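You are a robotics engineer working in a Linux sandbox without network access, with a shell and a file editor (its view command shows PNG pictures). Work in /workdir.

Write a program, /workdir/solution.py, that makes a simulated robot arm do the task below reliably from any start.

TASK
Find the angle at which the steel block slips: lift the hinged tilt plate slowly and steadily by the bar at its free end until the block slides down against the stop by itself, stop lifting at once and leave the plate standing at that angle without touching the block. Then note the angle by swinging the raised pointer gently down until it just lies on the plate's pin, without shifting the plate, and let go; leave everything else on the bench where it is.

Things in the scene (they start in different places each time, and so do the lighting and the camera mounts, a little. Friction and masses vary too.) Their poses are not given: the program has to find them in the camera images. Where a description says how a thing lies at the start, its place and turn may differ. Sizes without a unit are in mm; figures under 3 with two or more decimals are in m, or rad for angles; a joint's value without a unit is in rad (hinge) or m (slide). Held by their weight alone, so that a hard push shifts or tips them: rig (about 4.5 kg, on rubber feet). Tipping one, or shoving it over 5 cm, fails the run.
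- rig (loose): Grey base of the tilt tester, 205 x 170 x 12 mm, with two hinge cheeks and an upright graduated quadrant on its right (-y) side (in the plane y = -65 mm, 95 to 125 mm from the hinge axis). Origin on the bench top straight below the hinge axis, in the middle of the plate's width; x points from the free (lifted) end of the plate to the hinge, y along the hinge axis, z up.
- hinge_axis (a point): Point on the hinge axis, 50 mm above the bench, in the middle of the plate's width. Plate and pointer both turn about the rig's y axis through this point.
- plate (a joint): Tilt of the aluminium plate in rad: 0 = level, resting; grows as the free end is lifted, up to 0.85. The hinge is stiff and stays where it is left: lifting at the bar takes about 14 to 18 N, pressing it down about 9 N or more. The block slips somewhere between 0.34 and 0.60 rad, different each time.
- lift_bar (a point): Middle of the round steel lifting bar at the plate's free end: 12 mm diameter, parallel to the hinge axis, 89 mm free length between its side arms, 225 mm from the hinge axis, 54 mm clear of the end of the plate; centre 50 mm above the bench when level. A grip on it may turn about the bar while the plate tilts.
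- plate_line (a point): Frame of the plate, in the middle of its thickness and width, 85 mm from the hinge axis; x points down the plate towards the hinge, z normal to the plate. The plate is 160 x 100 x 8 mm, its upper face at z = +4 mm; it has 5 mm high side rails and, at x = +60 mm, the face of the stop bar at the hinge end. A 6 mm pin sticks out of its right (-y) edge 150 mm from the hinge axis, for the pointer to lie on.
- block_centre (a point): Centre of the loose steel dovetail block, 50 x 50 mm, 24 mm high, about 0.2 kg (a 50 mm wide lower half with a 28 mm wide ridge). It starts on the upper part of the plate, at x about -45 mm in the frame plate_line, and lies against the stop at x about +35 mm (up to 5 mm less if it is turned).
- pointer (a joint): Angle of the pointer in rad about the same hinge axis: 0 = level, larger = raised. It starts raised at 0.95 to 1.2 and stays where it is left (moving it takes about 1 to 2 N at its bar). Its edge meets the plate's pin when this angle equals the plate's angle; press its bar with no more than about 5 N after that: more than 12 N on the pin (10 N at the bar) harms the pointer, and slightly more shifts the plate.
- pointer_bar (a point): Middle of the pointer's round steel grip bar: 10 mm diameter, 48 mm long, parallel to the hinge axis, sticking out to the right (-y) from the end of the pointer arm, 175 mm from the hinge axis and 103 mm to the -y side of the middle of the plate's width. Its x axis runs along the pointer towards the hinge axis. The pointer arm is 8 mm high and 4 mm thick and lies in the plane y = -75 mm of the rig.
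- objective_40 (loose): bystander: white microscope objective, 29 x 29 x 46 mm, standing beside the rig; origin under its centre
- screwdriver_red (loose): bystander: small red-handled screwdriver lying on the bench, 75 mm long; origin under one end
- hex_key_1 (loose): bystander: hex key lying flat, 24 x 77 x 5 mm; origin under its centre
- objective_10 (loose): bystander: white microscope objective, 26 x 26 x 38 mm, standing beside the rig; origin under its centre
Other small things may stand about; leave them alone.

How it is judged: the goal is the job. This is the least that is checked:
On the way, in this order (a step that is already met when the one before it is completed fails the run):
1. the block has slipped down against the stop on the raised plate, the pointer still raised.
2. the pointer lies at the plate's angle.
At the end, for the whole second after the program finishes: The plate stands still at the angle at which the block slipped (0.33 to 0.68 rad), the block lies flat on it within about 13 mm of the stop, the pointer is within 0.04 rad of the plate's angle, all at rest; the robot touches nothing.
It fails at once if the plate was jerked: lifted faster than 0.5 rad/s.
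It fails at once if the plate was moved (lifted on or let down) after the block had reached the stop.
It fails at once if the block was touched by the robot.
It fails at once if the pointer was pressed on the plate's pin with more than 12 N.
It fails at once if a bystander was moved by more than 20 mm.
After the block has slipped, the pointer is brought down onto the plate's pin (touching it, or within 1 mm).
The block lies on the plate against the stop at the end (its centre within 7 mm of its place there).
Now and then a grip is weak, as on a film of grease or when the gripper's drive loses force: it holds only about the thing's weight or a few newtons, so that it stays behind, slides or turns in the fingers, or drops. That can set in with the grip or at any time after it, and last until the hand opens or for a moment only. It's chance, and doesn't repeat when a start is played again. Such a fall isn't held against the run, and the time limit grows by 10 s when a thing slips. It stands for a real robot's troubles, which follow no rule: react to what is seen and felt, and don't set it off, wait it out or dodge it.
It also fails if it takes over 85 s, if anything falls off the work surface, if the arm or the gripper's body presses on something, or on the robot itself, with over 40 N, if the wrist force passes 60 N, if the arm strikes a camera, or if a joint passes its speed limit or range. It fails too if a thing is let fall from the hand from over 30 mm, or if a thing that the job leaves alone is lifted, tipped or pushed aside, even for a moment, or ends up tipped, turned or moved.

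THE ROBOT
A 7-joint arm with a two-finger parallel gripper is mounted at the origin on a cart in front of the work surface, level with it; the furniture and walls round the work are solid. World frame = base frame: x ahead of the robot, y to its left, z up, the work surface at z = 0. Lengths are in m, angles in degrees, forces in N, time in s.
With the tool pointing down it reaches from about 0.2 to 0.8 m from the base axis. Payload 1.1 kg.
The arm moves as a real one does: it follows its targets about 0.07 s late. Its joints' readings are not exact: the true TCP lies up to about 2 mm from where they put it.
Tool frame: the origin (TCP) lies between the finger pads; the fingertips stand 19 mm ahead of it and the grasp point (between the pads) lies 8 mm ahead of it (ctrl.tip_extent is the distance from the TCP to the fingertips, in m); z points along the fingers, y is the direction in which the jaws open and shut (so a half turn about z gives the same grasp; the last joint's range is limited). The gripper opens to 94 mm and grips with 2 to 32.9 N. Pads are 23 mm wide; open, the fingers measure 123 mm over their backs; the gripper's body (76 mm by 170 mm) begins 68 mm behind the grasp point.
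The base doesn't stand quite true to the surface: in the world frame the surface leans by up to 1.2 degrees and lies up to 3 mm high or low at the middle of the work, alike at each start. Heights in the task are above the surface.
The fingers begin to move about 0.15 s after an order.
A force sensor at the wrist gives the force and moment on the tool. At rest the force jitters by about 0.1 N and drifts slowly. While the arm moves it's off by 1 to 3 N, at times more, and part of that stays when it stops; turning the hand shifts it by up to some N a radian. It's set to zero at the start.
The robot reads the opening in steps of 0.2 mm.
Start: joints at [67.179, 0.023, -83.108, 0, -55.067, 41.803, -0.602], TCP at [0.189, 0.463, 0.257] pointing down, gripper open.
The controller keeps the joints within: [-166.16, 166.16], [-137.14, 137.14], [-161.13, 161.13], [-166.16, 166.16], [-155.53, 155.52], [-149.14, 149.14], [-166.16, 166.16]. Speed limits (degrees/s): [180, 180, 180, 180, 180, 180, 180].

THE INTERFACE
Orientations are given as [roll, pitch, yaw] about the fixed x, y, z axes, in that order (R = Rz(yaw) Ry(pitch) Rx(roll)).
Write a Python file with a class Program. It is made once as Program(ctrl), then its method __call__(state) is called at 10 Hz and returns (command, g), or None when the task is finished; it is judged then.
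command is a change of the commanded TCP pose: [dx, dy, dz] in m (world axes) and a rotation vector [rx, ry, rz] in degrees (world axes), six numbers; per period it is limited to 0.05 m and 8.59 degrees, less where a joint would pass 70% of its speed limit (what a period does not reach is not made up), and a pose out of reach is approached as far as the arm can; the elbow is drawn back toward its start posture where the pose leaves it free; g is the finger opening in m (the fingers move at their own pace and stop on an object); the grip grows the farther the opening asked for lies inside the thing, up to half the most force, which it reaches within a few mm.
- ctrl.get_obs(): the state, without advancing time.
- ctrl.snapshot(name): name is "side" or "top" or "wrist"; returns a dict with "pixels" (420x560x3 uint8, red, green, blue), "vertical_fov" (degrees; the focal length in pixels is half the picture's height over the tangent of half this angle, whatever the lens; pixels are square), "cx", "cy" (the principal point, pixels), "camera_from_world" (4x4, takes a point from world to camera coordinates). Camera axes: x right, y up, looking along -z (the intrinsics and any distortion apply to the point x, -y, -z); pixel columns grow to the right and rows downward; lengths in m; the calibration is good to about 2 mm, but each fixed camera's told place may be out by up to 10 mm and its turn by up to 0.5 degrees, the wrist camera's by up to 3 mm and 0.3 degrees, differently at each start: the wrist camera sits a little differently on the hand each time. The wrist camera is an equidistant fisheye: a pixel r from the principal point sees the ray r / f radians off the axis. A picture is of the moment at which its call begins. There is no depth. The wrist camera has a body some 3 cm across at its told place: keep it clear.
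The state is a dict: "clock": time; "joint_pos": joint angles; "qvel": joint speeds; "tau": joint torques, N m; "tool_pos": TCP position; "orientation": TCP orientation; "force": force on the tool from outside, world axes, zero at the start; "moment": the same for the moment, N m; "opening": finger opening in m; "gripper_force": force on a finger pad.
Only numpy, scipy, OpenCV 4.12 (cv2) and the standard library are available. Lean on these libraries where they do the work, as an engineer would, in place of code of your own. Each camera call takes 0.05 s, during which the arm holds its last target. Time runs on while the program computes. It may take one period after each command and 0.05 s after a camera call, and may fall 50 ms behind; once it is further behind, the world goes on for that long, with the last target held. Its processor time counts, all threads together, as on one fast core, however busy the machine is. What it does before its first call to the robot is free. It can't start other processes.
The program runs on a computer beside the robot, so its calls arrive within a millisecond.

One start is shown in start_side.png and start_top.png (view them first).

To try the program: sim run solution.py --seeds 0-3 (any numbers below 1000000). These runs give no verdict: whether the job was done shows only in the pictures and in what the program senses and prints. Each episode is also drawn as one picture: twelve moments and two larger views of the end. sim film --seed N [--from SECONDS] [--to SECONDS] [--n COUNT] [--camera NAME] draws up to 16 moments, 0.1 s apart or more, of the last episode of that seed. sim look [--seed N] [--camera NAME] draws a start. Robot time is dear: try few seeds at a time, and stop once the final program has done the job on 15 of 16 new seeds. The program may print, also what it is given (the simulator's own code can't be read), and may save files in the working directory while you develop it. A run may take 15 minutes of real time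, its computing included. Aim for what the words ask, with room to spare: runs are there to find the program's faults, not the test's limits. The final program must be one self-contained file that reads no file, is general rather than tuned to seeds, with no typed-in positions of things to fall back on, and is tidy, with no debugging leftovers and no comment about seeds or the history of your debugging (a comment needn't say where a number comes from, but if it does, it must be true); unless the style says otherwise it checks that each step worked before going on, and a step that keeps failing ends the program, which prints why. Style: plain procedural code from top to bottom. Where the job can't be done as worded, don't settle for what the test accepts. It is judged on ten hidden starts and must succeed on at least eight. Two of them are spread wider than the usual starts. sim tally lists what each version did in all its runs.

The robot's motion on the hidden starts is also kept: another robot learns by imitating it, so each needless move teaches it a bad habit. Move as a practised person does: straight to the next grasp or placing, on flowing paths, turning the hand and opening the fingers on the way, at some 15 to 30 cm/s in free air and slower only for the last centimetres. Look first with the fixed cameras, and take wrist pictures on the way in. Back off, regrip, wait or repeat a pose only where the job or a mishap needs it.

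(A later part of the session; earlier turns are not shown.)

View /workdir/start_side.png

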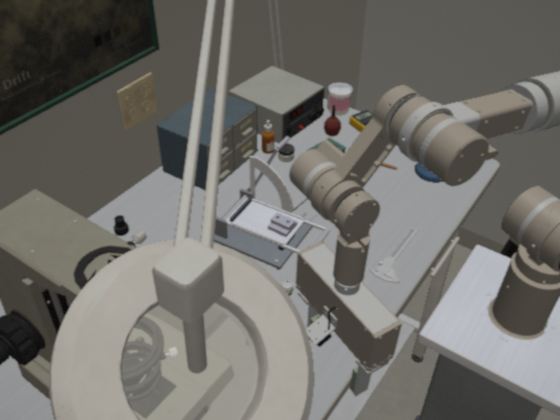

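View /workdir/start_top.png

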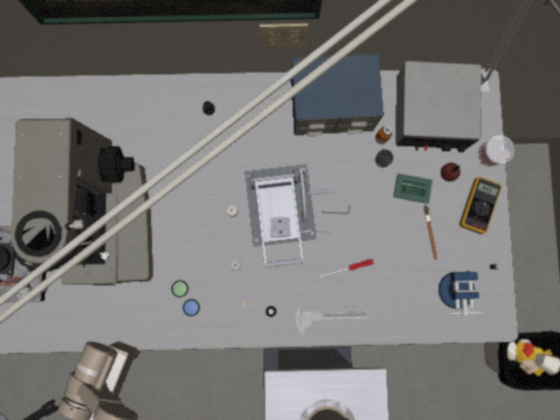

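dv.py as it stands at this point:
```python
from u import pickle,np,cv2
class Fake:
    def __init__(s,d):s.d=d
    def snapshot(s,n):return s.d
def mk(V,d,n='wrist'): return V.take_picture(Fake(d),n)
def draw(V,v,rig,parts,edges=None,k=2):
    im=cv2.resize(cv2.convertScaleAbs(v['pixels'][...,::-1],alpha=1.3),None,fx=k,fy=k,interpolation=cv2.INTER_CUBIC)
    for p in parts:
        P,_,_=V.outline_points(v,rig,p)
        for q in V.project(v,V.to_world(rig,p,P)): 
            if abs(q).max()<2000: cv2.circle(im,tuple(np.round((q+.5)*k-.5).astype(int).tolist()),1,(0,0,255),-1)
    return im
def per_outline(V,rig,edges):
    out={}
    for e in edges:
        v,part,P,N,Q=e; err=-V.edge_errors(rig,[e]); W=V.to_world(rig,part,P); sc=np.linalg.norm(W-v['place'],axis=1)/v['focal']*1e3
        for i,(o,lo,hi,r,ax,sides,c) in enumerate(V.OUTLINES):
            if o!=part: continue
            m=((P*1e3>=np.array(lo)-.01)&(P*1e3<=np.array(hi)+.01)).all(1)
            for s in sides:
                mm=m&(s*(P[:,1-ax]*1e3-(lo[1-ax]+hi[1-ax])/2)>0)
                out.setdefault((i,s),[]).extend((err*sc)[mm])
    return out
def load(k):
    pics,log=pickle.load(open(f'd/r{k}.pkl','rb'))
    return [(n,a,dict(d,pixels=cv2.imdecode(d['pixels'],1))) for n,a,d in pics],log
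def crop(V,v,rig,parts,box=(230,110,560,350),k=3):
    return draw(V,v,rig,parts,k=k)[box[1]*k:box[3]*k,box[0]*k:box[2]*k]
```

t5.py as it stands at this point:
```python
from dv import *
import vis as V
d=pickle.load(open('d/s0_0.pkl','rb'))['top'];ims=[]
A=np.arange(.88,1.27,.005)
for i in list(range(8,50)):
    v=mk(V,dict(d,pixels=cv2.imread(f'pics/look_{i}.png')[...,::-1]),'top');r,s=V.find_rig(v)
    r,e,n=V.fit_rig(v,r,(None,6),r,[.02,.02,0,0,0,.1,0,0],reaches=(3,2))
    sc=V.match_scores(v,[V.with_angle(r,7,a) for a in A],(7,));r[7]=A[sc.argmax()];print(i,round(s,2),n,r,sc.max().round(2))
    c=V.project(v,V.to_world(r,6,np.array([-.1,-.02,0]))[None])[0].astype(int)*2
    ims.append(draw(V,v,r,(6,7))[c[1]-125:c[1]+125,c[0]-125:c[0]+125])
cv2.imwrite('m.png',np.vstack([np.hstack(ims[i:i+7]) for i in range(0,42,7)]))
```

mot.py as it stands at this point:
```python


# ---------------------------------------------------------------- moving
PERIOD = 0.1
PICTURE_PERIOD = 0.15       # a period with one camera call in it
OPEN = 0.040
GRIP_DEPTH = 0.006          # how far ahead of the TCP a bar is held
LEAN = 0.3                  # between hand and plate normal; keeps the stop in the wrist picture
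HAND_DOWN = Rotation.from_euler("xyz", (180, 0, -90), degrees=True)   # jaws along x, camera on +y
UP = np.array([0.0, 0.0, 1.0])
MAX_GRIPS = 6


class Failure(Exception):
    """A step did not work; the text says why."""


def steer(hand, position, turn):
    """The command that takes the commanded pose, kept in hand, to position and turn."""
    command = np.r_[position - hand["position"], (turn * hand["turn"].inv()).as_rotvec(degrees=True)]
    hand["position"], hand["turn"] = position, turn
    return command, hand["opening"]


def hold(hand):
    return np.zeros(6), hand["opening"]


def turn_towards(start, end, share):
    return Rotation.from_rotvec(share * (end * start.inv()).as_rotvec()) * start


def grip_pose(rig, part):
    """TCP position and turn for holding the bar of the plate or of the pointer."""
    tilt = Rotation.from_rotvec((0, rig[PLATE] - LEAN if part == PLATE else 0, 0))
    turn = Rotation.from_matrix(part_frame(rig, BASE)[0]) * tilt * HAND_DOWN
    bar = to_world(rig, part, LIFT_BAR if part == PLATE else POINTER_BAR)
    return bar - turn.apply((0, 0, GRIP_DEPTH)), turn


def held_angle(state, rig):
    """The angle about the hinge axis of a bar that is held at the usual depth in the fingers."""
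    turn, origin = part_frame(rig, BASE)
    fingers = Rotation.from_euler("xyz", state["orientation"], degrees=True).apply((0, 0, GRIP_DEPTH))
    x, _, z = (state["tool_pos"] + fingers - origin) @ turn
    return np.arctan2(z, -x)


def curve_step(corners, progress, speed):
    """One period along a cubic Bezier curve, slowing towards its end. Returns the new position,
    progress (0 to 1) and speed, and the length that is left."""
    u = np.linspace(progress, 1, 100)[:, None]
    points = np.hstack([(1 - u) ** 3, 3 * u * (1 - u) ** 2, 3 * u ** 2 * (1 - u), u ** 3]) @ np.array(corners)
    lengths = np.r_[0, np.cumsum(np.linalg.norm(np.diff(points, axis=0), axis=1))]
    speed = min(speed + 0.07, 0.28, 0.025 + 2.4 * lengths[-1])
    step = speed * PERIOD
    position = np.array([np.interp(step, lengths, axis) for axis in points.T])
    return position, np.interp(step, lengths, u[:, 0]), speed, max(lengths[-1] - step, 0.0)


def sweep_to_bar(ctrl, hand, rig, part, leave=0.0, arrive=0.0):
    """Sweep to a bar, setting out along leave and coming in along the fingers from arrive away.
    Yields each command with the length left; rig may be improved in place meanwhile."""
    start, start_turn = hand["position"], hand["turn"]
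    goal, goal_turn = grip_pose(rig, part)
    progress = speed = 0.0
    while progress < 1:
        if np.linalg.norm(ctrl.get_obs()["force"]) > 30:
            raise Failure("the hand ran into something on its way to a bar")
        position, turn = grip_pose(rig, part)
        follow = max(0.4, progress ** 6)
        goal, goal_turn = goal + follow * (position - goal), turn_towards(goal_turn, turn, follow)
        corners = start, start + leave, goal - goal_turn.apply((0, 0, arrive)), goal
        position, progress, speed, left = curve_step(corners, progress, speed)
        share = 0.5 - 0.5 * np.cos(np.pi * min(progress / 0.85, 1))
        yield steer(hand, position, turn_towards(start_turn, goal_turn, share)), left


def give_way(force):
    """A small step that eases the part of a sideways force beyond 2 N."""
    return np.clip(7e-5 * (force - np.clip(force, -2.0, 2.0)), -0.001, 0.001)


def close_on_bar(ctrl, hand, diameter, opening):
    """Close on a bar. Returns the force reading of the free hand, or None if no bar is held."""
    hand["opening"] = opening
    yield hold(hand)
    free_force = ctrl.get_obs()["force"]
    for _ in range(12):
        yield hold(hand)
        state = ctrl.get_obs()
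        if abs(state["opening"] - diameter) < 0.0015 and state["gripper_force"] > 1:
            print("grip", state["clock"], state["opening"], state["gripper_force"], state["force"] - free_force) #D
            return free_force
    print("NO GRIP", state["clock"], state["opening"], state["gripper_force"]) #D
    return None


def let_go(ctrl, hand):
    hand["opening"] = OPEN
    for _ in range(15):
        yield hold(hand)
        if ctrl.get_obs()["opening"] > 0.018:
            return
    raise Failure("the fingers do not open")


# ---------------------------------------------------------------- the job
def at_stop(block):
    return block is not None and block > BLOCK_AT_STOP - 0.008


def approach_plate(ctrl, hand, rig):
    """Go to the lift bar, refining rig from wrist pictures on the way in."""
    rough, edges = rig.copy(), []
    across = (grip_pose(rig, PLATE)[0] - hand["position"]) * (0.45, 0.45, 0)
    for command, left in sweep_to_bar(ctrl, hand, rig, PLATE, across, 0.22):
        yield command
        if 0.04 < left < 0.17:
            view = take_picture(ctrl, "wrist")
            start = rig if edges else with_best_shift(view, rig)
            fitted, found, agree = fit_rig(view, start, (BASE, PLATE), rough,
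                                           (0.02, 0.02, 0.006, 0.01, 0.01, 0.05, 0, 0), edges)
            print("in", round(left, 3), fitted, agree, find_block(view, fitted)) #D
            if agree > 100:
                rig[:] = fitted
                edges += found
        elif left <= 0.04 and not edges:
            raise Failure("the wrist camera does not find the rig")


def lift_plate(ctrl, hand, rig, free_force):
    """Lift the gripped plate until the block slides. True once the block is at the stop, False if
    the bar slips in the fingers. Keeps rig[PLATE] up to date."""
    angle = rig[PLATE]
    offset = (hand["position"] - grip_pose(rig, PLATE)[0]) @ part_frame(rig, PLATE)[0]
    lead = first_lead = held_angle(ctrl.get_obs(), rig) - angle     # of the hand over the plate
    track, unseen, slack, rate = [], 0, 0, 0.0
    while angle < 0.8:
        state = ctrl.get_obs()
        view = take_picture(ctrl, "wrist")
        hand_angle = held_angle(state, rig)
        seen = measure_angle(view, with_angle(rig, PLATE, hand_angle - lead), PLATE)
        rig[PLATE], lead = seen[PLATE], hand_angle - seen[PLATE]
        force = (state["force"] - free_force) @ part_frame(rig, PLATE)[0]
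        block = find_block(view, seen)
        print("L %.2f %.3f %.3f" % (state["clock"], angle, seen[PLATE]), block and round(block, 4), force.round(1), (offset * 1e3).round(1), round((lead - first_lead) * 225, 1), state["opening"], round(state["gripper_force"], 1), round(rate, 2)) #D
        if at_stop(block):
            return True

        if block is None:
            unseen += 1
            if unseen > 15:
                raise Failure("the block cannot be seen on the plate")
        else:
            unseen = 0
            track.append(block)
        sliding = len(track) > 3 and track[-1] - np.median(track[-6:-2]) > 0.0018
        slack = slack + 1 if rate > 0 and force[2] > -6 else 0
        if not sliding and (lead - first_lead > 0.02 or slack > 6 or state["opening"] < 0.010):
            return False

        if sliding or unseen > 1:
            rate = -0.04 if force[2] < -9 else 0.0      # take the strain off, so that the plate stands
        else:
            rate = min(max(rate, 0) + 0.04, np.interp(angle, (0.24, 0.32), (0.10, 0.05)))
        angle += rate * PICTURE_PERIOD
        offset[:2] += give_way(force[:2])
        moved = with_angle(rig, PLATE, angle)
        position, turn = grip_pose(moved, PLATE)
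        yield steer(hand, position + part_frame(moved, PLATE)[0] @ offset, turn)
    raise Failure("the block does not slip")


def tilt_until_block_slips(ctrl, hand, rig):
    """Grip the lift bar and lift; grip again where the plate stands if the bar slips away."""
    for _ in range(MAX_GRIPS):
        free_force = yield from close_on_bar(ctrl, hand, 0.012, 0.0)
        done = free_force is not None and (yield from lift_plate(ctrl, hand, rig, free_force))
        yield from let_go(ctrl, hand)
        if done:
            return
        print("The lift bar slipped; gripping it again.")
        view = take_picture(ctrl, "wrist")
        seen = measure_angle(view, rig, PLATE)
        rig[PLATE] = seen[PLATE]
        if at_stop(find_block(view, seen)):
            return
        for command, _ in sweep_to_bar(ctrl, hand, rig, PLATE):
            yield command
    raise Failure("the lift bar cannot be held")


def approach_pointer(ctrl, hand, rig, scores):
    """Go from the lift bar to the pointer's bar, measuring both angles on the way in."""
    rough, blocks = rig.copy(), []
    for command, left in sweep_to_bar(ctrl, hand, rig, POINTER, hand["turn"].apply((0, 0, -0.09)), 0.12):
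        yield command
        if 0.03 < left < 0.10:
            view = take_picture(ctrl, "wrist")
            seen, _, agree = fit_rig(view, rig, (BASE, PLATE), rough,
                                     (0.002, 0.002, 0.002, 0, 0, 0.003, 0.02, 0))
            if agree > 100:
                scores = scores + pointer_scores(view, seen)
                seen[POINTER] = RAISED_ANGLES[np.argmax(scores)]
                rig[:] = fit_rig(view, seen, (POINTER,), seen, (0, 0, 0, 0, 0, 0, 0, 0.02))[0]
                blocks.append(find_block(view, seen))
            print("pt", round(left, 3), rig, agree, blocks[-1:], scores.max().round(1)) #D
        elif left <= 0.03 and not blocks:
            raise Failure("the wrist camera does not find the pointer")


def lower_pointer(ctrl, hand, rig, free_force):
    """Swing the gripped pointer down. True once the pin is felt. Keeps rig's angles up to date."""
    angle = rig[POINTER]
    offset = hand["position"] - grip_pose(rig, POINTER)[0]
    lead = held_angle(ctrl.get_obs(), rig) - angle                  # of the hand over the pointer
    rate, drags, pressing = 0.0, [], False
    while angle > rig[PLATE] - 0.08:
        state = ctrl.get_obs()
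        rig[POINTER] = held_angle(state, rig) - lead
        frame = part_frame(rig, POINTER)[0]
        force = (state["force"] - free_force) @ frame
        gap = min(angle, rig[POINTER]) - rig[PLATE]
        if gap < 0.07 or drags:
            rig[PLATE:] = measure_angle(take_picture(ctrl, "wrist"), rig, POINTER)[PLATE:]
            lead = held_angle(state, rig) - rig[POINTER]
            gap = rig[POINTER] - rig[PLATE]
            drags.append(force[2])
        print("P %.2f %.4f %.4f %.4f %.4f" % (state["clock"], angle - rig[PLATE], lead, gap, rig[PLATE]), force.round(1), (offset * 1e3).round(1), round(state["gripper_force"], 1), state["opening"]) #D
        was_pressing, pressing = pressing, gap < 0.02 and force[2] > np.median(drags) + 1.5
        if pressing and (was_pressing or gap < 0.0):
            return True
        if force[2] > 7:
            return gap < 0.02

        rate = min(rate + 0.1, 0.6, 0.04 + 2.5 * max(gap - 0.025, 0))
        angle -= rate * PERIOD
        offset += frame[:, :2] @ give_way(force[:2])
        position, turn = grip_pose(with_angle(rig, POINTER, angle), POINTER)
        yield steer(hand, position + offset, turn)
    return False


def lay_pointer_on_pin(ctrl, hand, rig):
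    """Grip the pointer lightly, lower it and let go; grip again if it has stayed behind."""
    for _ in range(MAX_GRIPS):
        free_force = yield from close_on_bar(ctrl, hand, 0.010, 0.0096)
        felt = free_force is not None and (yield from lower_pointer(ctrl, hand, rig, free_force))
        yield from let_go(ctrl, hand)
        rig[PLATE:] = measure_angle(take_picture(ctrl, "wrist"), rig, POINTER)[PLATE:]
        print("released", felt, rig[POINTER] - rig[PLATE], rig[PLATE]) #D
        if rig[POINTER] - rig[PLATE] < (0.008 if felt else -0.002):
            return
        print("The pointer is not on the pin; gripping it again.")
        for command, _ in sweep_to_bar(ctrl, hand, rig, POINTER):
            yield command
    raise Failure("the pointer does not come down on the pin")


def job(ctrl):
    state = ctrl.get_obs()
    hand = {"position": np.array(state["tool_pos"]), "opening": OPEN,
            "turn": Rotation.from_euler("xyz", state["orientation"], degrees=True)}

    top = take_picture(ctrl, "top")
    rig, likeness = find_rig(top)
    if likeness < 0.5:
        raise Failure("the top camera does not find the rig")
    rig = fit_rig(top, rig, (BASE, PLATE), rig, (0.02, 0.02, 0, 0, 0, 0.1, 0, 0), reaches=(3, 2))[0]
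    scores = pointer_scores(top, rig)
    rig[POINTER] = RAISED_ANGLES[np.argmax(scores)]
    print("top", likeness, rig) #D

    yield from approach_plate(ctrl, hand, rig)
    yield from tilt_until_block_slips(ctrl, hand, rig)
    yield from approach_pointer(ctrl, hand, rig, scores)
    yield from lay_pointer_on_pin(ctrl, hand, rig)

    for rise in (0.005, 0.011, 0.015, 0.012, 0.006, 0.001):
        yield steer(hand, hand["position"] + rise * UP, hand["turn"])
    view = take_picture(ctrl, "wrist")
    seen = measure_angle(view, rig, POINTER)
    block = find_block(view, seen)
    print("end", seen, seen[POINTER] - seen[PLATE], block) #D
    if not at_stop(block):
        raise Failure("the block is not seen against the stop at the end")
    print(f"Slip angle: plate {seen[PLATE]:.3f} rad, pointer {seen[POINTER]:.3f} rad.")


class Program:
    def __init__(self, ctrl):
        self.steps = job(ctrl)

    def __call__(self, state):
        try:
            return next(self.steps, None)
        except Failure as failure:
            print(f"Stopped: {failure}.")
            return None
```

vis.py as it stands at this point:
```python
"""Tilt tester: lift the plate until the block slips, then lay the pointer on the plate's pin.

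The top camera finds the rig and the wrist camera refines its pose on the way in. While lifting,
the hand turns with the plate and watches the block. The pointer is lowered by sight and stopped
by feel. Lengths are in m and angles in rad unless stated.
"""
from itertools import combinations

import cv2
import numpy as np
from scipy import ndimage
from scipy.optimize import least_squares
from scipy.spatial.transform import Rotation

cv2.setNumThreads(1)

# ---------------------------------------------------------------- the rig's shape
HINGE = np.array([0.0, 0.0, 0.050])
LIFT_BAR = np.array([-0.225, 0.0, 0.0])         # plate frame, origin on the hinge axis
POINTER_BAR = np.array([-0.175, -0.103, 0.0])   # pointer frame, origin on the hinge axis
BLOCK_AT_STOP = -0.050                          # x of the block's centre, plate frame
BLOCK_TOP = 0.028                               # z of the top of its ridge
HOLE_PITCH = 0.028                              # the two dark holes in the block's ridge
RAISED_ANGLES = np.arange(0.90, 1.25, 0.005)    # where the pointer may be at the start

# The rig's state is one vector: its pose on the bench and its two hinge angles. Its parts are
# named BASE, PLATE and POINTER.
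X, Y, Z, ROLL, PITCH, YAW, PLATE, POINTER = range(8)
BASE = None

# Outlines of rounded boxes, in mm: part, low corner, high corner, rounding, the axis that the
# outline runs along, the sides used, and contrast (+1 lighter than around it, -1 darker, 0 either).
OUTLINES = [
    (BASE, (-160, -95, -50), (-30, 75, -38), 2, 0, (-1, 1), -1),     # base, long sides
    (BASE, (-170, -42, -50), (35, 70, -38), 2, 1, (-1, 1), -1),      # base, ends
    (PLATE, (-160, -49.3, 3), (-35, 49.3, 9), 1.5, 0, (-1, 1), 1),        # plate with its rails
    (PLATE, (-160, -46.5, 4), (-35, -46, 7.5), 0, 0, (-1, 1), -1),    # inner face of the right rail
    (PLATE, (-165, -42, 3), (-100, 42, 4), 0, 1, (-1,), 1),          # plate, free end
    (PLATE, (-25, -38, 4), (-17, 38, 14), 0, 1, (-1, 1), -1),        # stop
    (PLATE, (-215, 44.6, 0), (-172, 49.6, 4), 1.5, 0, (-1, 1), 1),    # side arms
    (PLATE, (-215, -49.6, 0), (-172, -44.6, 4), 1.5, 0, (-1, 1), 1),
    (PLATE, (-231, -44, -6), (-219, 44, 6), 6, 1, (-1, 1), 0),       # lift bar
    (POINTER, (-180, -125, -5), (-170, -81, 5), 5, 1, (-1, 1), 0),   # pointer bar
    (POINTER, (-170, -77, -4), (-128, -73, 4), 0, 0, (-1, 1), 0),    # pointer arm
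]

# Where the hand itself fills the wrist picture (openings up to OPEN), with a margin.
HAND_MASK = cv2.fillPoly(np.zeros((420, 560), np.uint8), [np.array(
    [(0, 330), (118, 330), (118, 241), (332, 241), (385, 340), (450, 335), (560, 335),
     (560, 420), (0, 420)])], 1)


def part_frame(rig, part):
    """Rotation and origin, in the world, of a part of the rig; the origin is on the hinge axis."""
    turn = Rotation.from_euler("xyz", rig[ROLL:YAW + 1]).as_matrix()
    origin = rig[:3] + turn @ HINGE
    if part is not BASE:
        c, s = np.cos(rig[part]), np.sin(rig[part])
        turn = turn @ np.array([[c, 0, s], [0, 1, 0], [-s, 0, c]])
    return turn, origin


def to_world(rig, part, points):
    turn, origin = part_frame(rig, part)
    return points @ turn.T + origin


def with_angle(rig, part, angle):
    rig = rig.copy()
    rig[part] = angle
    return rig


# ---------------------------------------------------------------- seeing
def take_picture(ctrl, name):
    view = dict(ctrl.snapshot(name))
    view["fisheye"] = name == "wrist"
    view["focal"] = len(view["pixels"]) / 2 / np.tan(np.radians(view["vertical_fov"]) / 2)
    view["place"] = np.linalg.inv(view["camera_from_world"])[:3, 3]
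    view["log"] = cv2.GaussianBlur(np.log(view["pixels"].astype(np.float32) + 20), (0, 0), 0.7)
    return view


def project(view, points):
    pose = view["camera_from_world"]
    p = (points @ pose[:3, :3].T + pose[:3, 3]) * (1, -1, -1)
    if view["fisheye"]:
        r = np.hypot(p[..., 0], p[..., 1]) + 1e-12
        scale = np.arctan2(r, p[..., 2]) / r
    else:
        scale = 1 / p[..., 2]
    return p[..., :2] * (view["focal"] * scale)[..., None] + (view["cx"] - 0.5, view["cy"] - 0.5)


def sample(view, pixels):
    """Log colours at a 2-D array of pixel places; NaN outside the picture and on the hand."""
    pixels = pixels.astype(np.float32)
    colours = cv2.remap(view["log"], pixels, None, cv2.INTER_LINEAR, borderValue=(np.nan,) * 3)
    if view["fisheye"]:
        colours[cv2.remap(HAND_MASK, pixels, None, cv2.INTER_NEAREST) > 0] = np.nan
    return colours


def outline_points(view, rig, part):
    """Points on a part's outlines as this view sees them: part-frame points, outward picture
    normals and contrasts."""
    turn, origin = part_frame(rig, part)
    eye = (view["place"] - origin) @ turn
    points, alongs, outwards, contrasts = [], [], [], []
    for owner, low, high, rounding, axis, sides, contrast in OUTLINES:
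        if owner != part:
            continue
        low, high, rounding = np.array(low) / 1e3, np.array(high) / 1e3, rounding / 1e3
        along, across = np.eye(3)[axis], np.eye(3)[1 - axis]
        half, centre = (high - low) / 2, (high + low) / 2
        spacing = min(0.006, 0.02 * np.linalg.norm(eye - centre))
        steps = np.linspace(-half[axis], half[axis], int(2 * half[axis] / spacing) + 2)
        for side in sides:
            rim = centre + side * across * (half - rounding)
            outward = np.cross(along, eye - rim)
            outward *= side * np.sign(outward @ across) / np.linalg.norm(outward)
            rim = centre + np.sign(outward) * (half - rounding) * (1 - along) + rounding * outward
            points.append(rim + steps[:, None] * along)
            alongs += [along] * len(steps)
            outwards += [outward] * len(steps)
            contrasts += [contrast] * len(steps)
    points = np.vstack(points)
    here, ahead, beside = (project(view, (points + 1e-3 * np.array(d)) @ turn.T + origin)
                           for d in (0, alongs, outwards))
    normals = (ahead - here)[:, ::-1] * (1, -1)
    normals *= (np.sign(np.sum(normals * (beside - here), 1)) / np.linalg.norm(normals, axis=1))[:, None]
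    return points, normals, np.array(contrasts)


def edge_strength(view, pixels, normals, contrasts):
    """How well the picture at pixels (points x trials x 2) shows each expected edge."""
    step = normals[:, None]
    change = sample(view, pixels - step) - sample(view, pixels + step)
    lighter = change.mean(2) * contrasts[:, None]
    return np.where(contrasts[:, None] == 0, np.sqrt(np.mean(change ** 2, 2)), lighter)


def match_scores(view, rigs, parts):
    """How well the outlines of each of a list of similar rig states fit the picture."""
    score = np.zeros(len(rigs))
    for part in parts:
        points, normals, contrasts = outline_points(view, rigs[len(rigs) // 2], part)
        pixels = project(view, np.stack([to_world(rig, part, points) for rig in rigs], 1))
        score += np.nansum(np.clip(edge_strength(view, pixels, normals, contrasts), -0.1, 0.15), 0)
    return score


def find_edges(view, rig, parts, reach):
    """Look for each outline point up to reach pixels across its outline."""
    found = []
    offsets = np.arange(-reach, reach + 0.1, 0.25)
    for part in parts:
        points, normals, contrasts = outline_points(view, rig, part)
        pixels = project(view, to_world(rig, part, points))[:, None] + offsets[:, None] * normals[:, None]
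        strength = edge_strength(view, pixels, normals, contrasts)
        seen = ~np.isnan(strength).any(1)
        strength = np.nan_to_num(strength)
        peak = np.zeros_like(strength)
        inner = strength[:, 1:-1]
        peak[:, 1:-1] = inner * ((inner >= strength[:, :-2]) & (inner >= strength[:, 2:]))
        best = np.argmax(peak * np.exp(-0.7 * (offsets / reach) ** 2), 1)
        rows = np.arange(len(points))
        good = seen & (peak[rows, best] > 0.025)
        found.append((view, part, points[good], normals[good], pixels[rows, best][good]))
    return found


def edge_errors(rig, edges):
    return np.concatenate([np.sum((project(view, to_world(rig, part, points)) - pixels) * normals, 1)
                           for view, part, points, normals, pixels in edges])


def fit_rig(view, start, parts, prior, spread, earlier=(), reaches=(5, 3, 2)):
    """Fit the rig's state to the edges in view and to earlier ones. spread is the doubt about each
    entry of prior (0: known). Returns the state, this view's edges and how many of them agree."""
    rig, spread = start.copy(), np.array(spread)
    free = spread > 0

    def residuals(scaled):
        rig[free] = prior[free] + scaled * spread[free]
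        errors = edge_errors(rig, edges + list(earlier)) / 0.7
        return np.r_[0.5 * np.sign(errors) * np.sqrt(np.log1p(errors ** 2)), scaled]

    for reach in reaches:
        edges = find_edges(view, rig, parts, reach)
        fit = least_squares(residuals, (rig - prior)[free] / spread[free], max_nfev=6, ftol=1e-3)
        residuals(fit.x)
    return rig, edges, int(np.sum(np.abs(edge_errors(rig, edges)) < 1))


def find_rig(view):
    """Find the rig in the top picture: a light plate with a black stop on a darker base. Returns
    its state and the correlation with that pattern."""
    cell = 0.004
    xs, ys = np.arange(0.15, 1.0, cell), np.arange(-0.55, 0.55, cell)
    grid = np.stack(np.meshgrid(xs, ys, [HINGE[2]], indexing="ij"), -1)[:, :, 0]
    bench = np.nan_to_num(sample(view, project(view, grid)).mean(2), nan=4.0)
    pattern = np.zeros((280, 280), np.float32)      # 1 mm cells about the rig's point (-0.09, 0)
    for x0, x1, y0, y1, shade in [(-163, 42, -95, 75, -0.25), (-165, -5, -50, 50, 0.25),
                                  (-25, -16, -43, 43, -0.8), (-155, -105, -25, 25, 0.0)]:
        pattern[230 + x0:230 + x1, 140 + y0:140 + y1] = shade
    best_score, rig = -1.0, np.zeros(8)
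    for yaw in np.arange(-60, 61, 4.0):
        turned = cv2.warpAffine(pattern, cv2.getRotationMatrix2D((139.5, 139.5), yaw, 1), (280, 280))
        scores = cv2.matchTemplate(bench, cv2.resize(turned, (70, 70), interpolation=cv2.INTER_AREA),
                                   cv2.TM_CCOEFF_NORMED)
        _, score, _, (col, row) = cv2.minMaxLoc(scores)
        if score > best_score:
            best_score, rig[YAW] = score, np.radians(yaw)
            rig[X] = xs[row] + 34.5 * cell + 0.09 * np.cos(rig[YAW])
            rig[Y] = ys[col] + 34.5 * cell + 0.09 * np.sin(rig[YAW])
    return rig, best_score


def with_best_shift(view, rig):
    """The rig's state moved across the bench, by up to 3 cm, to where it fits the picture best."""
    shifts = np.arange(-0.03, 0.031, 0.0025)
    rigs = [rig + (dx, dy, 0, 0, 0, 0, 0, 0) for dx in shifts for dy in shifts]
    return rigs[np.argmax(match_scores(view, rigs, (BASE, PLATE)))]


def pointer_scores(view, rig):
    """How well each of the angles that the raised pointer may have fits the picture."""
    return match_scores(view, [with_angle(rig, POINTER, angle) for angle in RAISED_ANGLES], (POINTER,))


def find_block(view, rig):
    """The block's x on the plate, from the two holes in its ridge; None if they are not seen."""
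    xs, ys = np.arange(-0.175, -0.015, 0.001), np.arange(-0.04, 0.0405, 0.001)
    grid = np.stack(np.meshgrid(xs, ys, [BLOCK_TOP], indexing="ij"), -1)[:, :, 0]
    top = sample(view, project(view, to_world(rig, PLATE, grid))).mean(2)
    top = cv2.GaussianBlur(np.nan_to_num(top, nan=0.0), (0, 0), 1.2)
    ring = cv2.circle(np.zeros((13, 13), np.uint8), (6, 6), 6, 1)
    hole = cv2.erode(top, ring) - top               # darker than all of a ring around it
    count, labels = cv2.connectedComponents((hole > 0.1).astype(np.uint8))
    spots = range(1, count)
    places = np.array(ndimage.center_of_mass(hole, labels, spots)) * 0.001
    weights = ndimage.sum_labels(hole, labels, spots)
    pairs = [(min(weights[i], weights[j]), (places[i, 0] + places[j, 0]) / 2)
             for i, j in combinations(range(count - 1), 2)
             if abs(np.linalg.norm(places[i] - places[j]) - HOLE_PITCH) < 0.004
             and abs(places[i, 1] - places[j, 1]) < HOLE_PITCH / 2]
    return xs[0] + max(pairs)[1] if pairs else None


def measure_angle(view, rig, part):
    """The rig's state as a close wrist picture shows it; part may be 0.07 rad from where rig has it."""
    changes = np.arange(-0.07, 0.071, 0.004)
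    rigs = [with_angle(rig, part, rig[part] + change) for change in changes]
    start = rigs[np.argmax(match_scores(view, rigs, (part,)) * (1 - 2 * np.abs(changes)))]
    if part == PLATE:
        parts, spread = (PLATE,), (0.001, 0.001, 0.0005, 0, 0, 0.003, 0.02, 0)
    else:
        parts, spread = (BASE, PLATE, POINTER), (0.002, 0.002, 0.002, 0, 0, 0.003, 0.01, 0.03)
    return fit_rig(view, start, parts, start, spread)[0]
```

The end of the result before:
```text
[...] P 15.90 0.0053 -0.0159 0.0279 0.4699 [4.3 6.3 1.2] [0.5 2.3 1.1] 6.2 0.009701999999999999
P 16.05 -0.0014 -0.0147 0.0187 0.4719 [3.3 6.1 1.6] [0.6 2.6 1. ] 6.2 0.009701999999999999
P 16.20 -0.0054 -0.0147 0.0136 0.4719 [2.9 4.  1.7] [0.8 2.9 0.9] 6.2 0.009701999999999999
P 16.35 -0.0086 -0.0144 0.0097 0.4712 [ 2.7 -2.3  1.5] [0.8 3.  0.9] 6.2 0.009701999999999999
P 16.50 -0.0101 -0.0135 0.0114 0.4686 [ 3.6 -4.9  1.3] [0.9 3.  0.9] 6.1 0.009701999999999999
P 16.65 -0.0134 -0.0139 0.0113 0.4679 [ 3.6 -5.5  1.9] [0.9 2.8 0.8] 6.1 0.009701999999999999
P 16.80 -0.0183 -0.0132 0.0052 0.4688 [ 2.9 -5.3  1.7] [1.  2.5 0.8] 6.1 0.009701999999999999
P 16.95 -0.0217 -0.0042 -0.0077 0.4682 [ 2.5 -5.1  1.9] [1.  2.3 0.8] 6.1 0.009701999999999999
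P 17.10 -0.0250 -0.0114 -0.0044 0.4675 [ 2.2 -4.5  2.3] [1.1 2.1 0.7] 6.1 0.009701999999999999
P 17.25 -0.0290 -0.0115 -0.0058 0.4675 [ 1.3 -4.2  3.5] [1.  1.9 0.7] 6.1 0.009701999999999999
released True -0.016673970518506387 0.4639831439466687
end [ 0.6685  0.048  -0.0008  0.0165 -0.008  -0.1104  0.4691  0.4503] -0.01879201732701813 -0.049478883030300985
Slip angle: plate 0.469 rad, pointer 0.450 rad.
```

```bash
cd /workdir; grep '^L' d/r6.txt | sed -n 5,45p; cat > t6.py <<'E'
from dv import *
import vis as V
P,_=load(6);ims=[]
for t,a,b,p in ((5.35,.16,[0.6686,0.0481,0.0023,0.0165,-0.008,-0.1115],6),(9.25,.382,[0.6686,0.0481,0.0023,0.0165,-0.008,-0.1115],6),(16.95,.468,[0.6687,0.0474,-0.0009,0.0165,-0.008,-0.1118],7),(30,.468,[0.6687,0.0474,-0.0009,0.0165,-0.008,-0.1118],7)):
    v=mk(V,min(P,key=lambda p:abs(p[1]['clock']-t))[2]);r=V.measure_angle(v,np.r_[b,a,a],p);print(r)
    ims.append(crop(V,v,r,(6,7) if p==7 else (6,),(230,60,560,350) if p==6 else (170,0,500,290)))
cv2.imwrite('m.png',np.vstack([np.hstack(ims[i:i+2]) for i in(0,2)]))
E
python3 t6.py
```

View /workdir/m.png

```text
L 4.00 0.048 0.019 -0.1241 [  7.8   3.4 -14.6] [ 0.4  0.1 -0. ] -0.3 0.011484 16.4 0.1
L 4.15 0.063 0.031 -0.1239 [  8.    3.2 -14.7] [ 0.8  0.2 -0. ] -0.2 0.011484 16.5 0.1
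L 4.30 0.078 0.045 -0.124 [  6.9   3.4 -14.1] [ 1.3  0.3 -0. ] -0.2 0.011484 16.4 0.1
L 4.45 0.093 0.059 -0.124 [  6.7   3.5 -14.6] [ 1.6  0.4 -0. ] -0.3 0.011484 16.5 0.1
L 4.60 0.108 0.072 -0.124 [  6.    2.1 -14.1] [ 1.9  0.5 -0. ] -0.2 0.011484 16.5 0.1
L 4.75 0.123 0.086 -0.1241 [  5.7   2.4 -14.1] [ 2.2  0.5 -0. ] -0.4 0.011484 16.5 0.1
L 4.90 0.138 0.102 -0.124 [  5.2   3.4 -15. ] [ 2.5  0.5 -0. ] -0.3 0.011484 16.5 0.1
L 5.05 0.153 0.123 -0.124 [  3.7   2.4 -14.5] [ 2.7  0.6 -0. ] -0.2 0.011484 16.5 0.1
L 5.20 0.168 0.150 -0.1244 [  1.2   1.7 -15.3] [ 2.8  0.7 -0. ] -1.0 0.011484 16.5 0.1
L 5.35 0.183 0.168 -0.1243 [ -0.8   1.7 -15.1] [ 2.8  0.7 -0. ] -0.7 0.011484 16.5 0.1
L 5.50 0.198 0.184 -0.1243 [ -2.2   1.1 -13.8] [ 2.8  0.7 -0. ] -0.5 0.011484 16.5 0.1
L 5.65 0.213 0.189 -0.1219 [ -2.4   1.3 -14.5] [ 2.8  0.7 -0. ] 1.8 0.011484 16.5 0.1
L 5.80 0.207 0.208 -0.124 [ -4.7   1.  -13.4] [ 2.8  0.7 -0. ] -0.4 0.011484 16.5 -0.04
L 5.95 0.213 0.208 -0.124 [ -4.6   1.2 -13.5] [ 2.6  0.7 -0. ] -0.3 0.011484 16.5 0.04
L 6.10 0.225 0.214 -0.1243 [ -2.7   0.6 -14.1] [ 2.4  0.7 -0. ] -0.6 0.011484 16.5 0.08
L 6.25 0.240 0.228 -0.1242 [ -2.3   1.2 -13.8] [ 2.4  0.7 -0. ] -0.5 0.011484 16.4 0.1
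L 6.40 0.255 0.243 -0.1242 [ -2.5   0.9 -15. ] [ 2.3  0.7 -0. ] -0.5 0.011484 16.4 0.1
L 6.55 0.269 0.250 -0.1223 [ -2.4  -0.1 -14.8] [ 2.3  0.7 -0. ] 1.3 0.011484 16.4 0.09
L 6.70 0.263 0.257 -0.1222 [ -3.6   0.4 -13.9] [ 2.3  0.7 -0. ] 1.5 0.011484 16.5 -0.04
L 6.85 0.257 0.257 -0.1221 [-9.9  0.  -6.4] [ 2.2  0.7 -0. ] 1.6 0.011484 16.5 -0.04
L 7.00 0.257 0.266 -0.1241 [-10.   -0.1  -6.9] [ 1.6  0.7 -0. ] -0.6 0.011484 16.5 0.0
L 7.15 0.263 0.268 -0.1245 [-7.4  0.3 -7.6] [ 1.   0.7 -0. ] -0.9 0.011484 16.5 0.04
L 7.30 0.275 0.271 -0.1245 [ -0.3   0.7 -14. ] [ 0.7  0.7 -0. ] -1.0 0.011484 16.5 0.08
L 7.45 0.286 0.283 -0.1244 [  0.6  -0.4 -14.4] [ 0.7  0.7 -0. ] -0.8 0.011484 16.4 0.08
L 7.60 0.297 0.296 -0.1244 [  0.5  -1.8 -14.8] [ 0.7  0.7 -0. ] -0.9 0.011484 16.4 0.07
L 7.75 0.307 0.306 -0.1242 [  0.7  -2.1 -14.3] [ 0.7  0.7 -0. ] -0.9 0.011484 16.5 0.06
L 7.90 0.315 0.312 -0.123 [  0.1  -2.9 -14.2] [ 0.7  0.7 -0. ] 0.0 0.011484 16.5 0.06
L 8.05 0.323 0.319 -0.1227 [  0.3  -3.3 -14.6] [ 0.7  0.6 -0. ] 0.3 0.011484 16.4 0.05
L 8.20 0.331 0.330 -0.1233 [  0.1  -3.5 -14.4] [ 0.7  0.5 -0. ] -0.4 0.011484 16.5 0.05
L 8.35 0.338 0.340 -0.1244 [  0.3  -3.2 -14.2] [ 0.7  0.4 -0. ] -0.9 0.011484 16.5 0.05
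L 8.50 0.346 0.347 -0.1243 [  0.3  -2.7 -14.6] [ 0.7  0.3 -0. ] -0.8 0.011484 16.4 0.05
L 8.65 0.353 0.350 -0.1227 [  0.5  -2.7 -14. ] [ 0.7  0.3 -0. ] 0.4 0.011484 16.4 0.05
L 8.80 0.361 0.363 -0.1241 [  0.7  -2.8 -14.6] [ 0.7  0.2 -0. ] -0.8 0.011484 16.4 0.05
L 8.95 0.368 0.370 -0.124 [  0.3  -2.6 -14.5] [ 0.7  0.2 -0. ] -0.8 0.011484 16.5 0.05
L 9.10 0.376 0.377 -0.1235 [  1.   -2.7 -14.5] [ 0.7  0.1 -0. ] -0.5 0.011484 16.5 0.05
L 9.25 0.383 0.382 -0.123 [  0.9  -3.6 -14.7] [ 0.7  0.1 -0. ] 0.0 0.011484 16.5 0.05
L 9.40 0.391 0.389 -0.1229 [  1.8  -3.3 -14.6] [ 0.7 -0.1 -0. ] 0.2 0.011484 16.5 0.05
L 9.55 0.398 0.396 -0.1229 [  1.4  -2.9 -14.4] [ 0.7 -0.1 -0. ] 0.2 0.011484 16.4 0.05
L 9.70 0.406 0.404 -0.1228 [  2.   -2.8 -14.6] [ 0.7 -0.2 -0. ] 0.2 0.011484 16.4 0.05
L 9.85 0.413 0.411 -0.1227 [  2.   -2.5 -14.8] [ 0.7 -0.3 -0. ] 0.3 0.011484 16.5 0.05
L 10.00 0.421 0.419 -0.1228 [  2.5  -2.  -15. ] [ 0.7 -0.3 -0. ] 0.2 0.011484 16.4 0.05
[ 0.6691  0.049   0.0018  0.0165 -0.008  -0.1114  0.1675  0.16  ]
[ 0.6688  0.049   0.0022  0.0165 -0.008  -0.1105  0.3832  0.382 ]
[ 0.6686  0.0487 -0.001   0.0165 -0.008  -0.1089  0.4687  0.4619]
[ 0.6684  0.048  -0.0008  0.0165 -0.008  -0.1108  0.4703  0.4526]
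```

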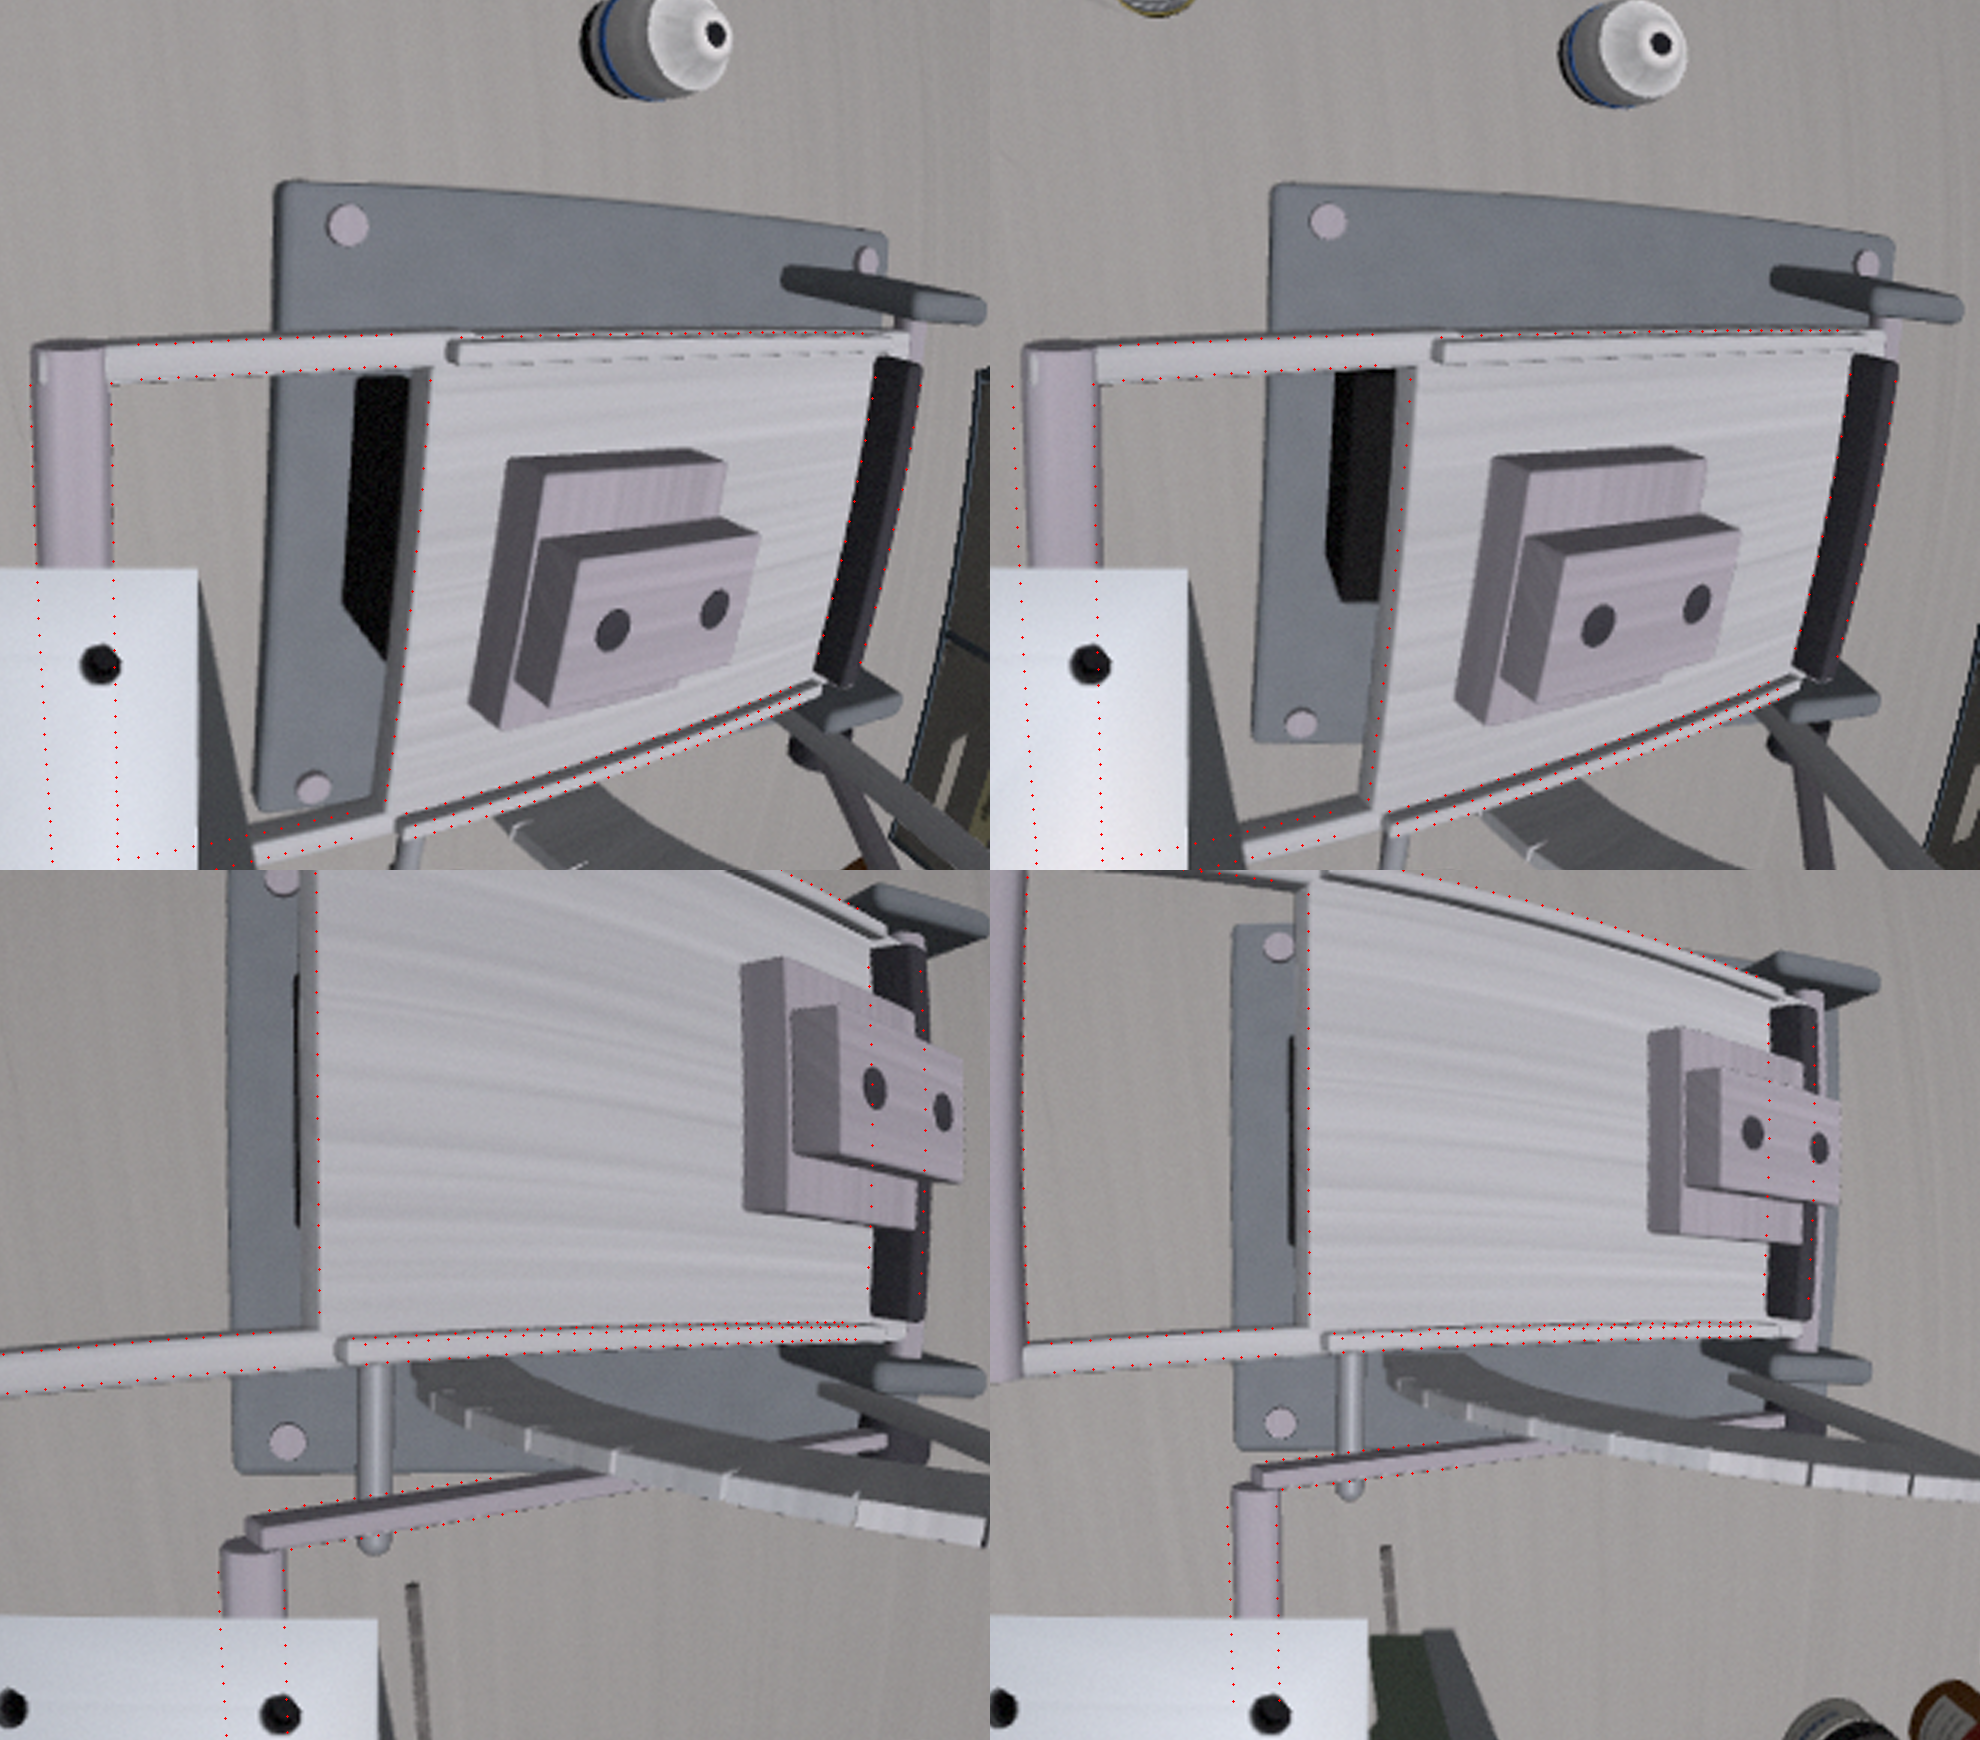

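```bash
cd /workdir; cat > t7.py <<'E'
from dv import *
import sys,re,importlib
exec(open('vis.py').read()+open('mot.py').read().split('def curve_step')[0])
def vec(l): return np.array(re.search(r'\[(.*?)\]',l).group(1).split(),float)
class M: pass
V=M();V.take_picture=take_picture
for k in map(int,sys.argv[1:]):
    T=open(f'd/r{k}.txt').read().splitlines();P,_=load(k)
    r=vec([l for l in T if l[:3]=='in '][-1]);r2=vec([l for l in T if l[:3]=='pt '][-1])
    tl=[float(l.split()[1]) for l in T if l[:2]=='L '];tp=[float(l.split()[1]) for l in T if l[:2]=='P ']
    if k==2: tl=[t for t in tl if t>7]
    o=[];g=[];ag=[]
    for n,st,d in P:
        t=st['clock']
        if tl[0]-.01<t<tl[-1]+.01:
            v=mk(V,d);a=held_angle(st,r);s=measure_angle(v,with_angle(r,6,a+(.02 if k==2 else 0)),6);o.append(((a-s[6])*225,(find_block(v,s) or 0)*1e3))
        elif t>tp[0]:
            v=mk(V,d);a=held_angle(st,r2) if t<tp[-1]+.3 else r2[6];s=measure_angle(v,with_angle(r2,7,max(a,r2[6])),7);g.append((s[7]-s[6],s[6]))
        elif n=='wrist':
            v=mk(V,d);ag.append(fit_rig(v,r if t<tl[0] else r2,(None,6),r if t<tl[0] else r2,(.002,.002,.002,0,0,.003,.02,0))[2])
    o=np.array(o);g=np.array(g)
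    print(k,'lead range %.1f  block range %.1f maxjump %.1f final %.1f'%(np.ptp(o[:,0]),np.ptp(o[:-6,1]),abs(np.diff(o[:-6,1])).max(),o[-1,1]),'plate ptp %.4f'%np.ptp(g[:,1]),np.round(g[-11:,0]*1e3).astype(int),ag)
E
python3 t7.py 1 2 3 4 5 6
python3 - <<'E'
s=open('vis.py').read()
s=s.replace('''    lighter = change.mean(2) * contrasts[:, None]
    return np.where(contrasts[:, None] == 0, np.sqrt(np.mean(change ** 2, 2)), lighter)''','''    lighter = change.mean(2)
    steel = np.sqrt(np.mean(change ** 2, 2)) - 0.6 * lighter
    return np.where(contrasts[:, None] == 0, steel, lighter * contrasts[:, None])''')
s=s.replace("""the sides used, and contrast (+1 lighter than around it, -1 darker, 0 either).""","""the sides used, and contrast (+1 lighter than around it, -1 darker,
# 0 steel: either, but mostly with a dark rim).""")
s=s.replace("""        spacing = min(""","""        sight = (eye - centre) / np.linalg.norm(eye - centre)
        width = 2 * half @ np.abs(np.cross(along, sight))
        if width * view["focal"] / np.linalg.norm(eye - centre) < 2.5:      # too thin to resolve
            continue
        spacing = min(""")
open('vis.py','w').write(s)
E
echo; python3 t7.py 1 2 3 4 5 6; python3 t5.py | awk '{print $(NF-2)}' | tr '\n' ' '
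```

```text
1 lead range 0.5  block range 0.4 maxjump 0.3 final -51.5 plate ptp 0.0034 [44 40 35 28 23 17 12  6 -1 -5 -3] [225, 223, 207, 219, 221, 242, 244, 236, 235]
2 lead range 1.0  block range 0.3 maxjump 0.2 final -50.6 plate ptp 0.0047 [41 31 22 20 16 11  6  1 -3 -4  0] [153, 174, 187, 189, 197, 211, 225, 229, 223, 222, 232, 227, 221, 192, 179, 175, 182, 169, 118, 125, 103, 82, 84, 79, 74, 78, 224, 214, 196]
3 lead range 1.5  block range 0.5 maxjump 0.2 final -51.4 plate ptp 0.0078 [19 14 11  6  1 -1 -4 -7 -7 -9 -6] [239, 221, 219, 219, 216, 232, 218, 202]
4 lead range 1.1  block range 0.8 maxjump 0.4 final -51.7 plate ptp 0.0062 [ 18  13   8   2  -1  -7  -9 -10 -11  -8  -6] [226, 222, 209, 211, 216, 248, 229, 221, 216]
5 lead range 0.6  block range 0.2 maxjump 0.2 final -50.8 plate ptp 0.0037 [27 21 17 12  7  1 -4 -7 -8 -6 -3] [206, 214, 207, 204, 215, 231, 208, 208]
6 lead range 2.3  block range 2.2 maxjump 1.8 final -50.4 plate ptp 0.0089 [ 19  13  -1  12  10   5  -7  -4  -6 -17 -18] [207, 205, 188, 198, 212, 219, 217, 206]

1 lead range 0.6  block range 0.4 maxjump 0.3 final -51.5 plate ptp 0.0027 [40 35 31 25 20 13  8  2 -4 -8 -4] [182, 178, 168, 180, 180, 213, 209, 214, 209]
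2 lead range 0.8  block range 0.3 maxjump 0.2 final -50.6 plate ptp 0.0041 [36 27 20 18 13  8  4 -2 -6 -7 -2] [125, 140, 148, 151, 158, 166, 225, 229, 223, 224, 232, 230, 221, 192, 179, 175, 182, 172, 115, 117, 91, 72, 74, 74, 75, 78, 198, 195, 170]
3 lead range 1.4  block range 0.5 maxjump 0.2 final -51.4 plate ptp 0.0047 [ 16  13   9   3  -2  -4  -7 -11 -12 -13  -7] [199, 177, 174, 179, 178, 198, 196, 177]
4 lead range 1.1  block range 0.7 maxjump 0.5 final -51.7 plate ptp 0.0064 [ 16   9   5  -1  -4 -11 -12 -12 -13 -11 -10] [188, 179, 166, 170, 176, 213, 202, 203, 193]
5 lead range 0.6  block range 0.2 maxjump 0.2 final -50.8 plate ptp 0.0033 [ 24  18  12   9   1  -3  -8 -10 -12  -8  -4] [169, 173, 168, 164, 174, 197, 184, 182]
6 lead range 0.9  block range 0.7 maxjump 0.5 final -51.4 plate ptp 0.0069 [ 16  11   6   7   5   1  -4  -9 -10 -11  -8] [171, 165, 155, 165, 171, 208, 204, 189]
1.05 1.05 0.98 1.105 1.135 0.965 1.075 1.125 0.945 0.94 1.045 1.19 1.115 1.165 1.15 1.1 1.085 1.07 1.095 0.965 1.035 1.065 0.97 1.035 0.995 0.895 1.13 1. 0.985 1.015 1.015 1.065 1.14 1.01 1.15 1.13 1.05 0.965 1.025 0.945 1.105 1.17
```

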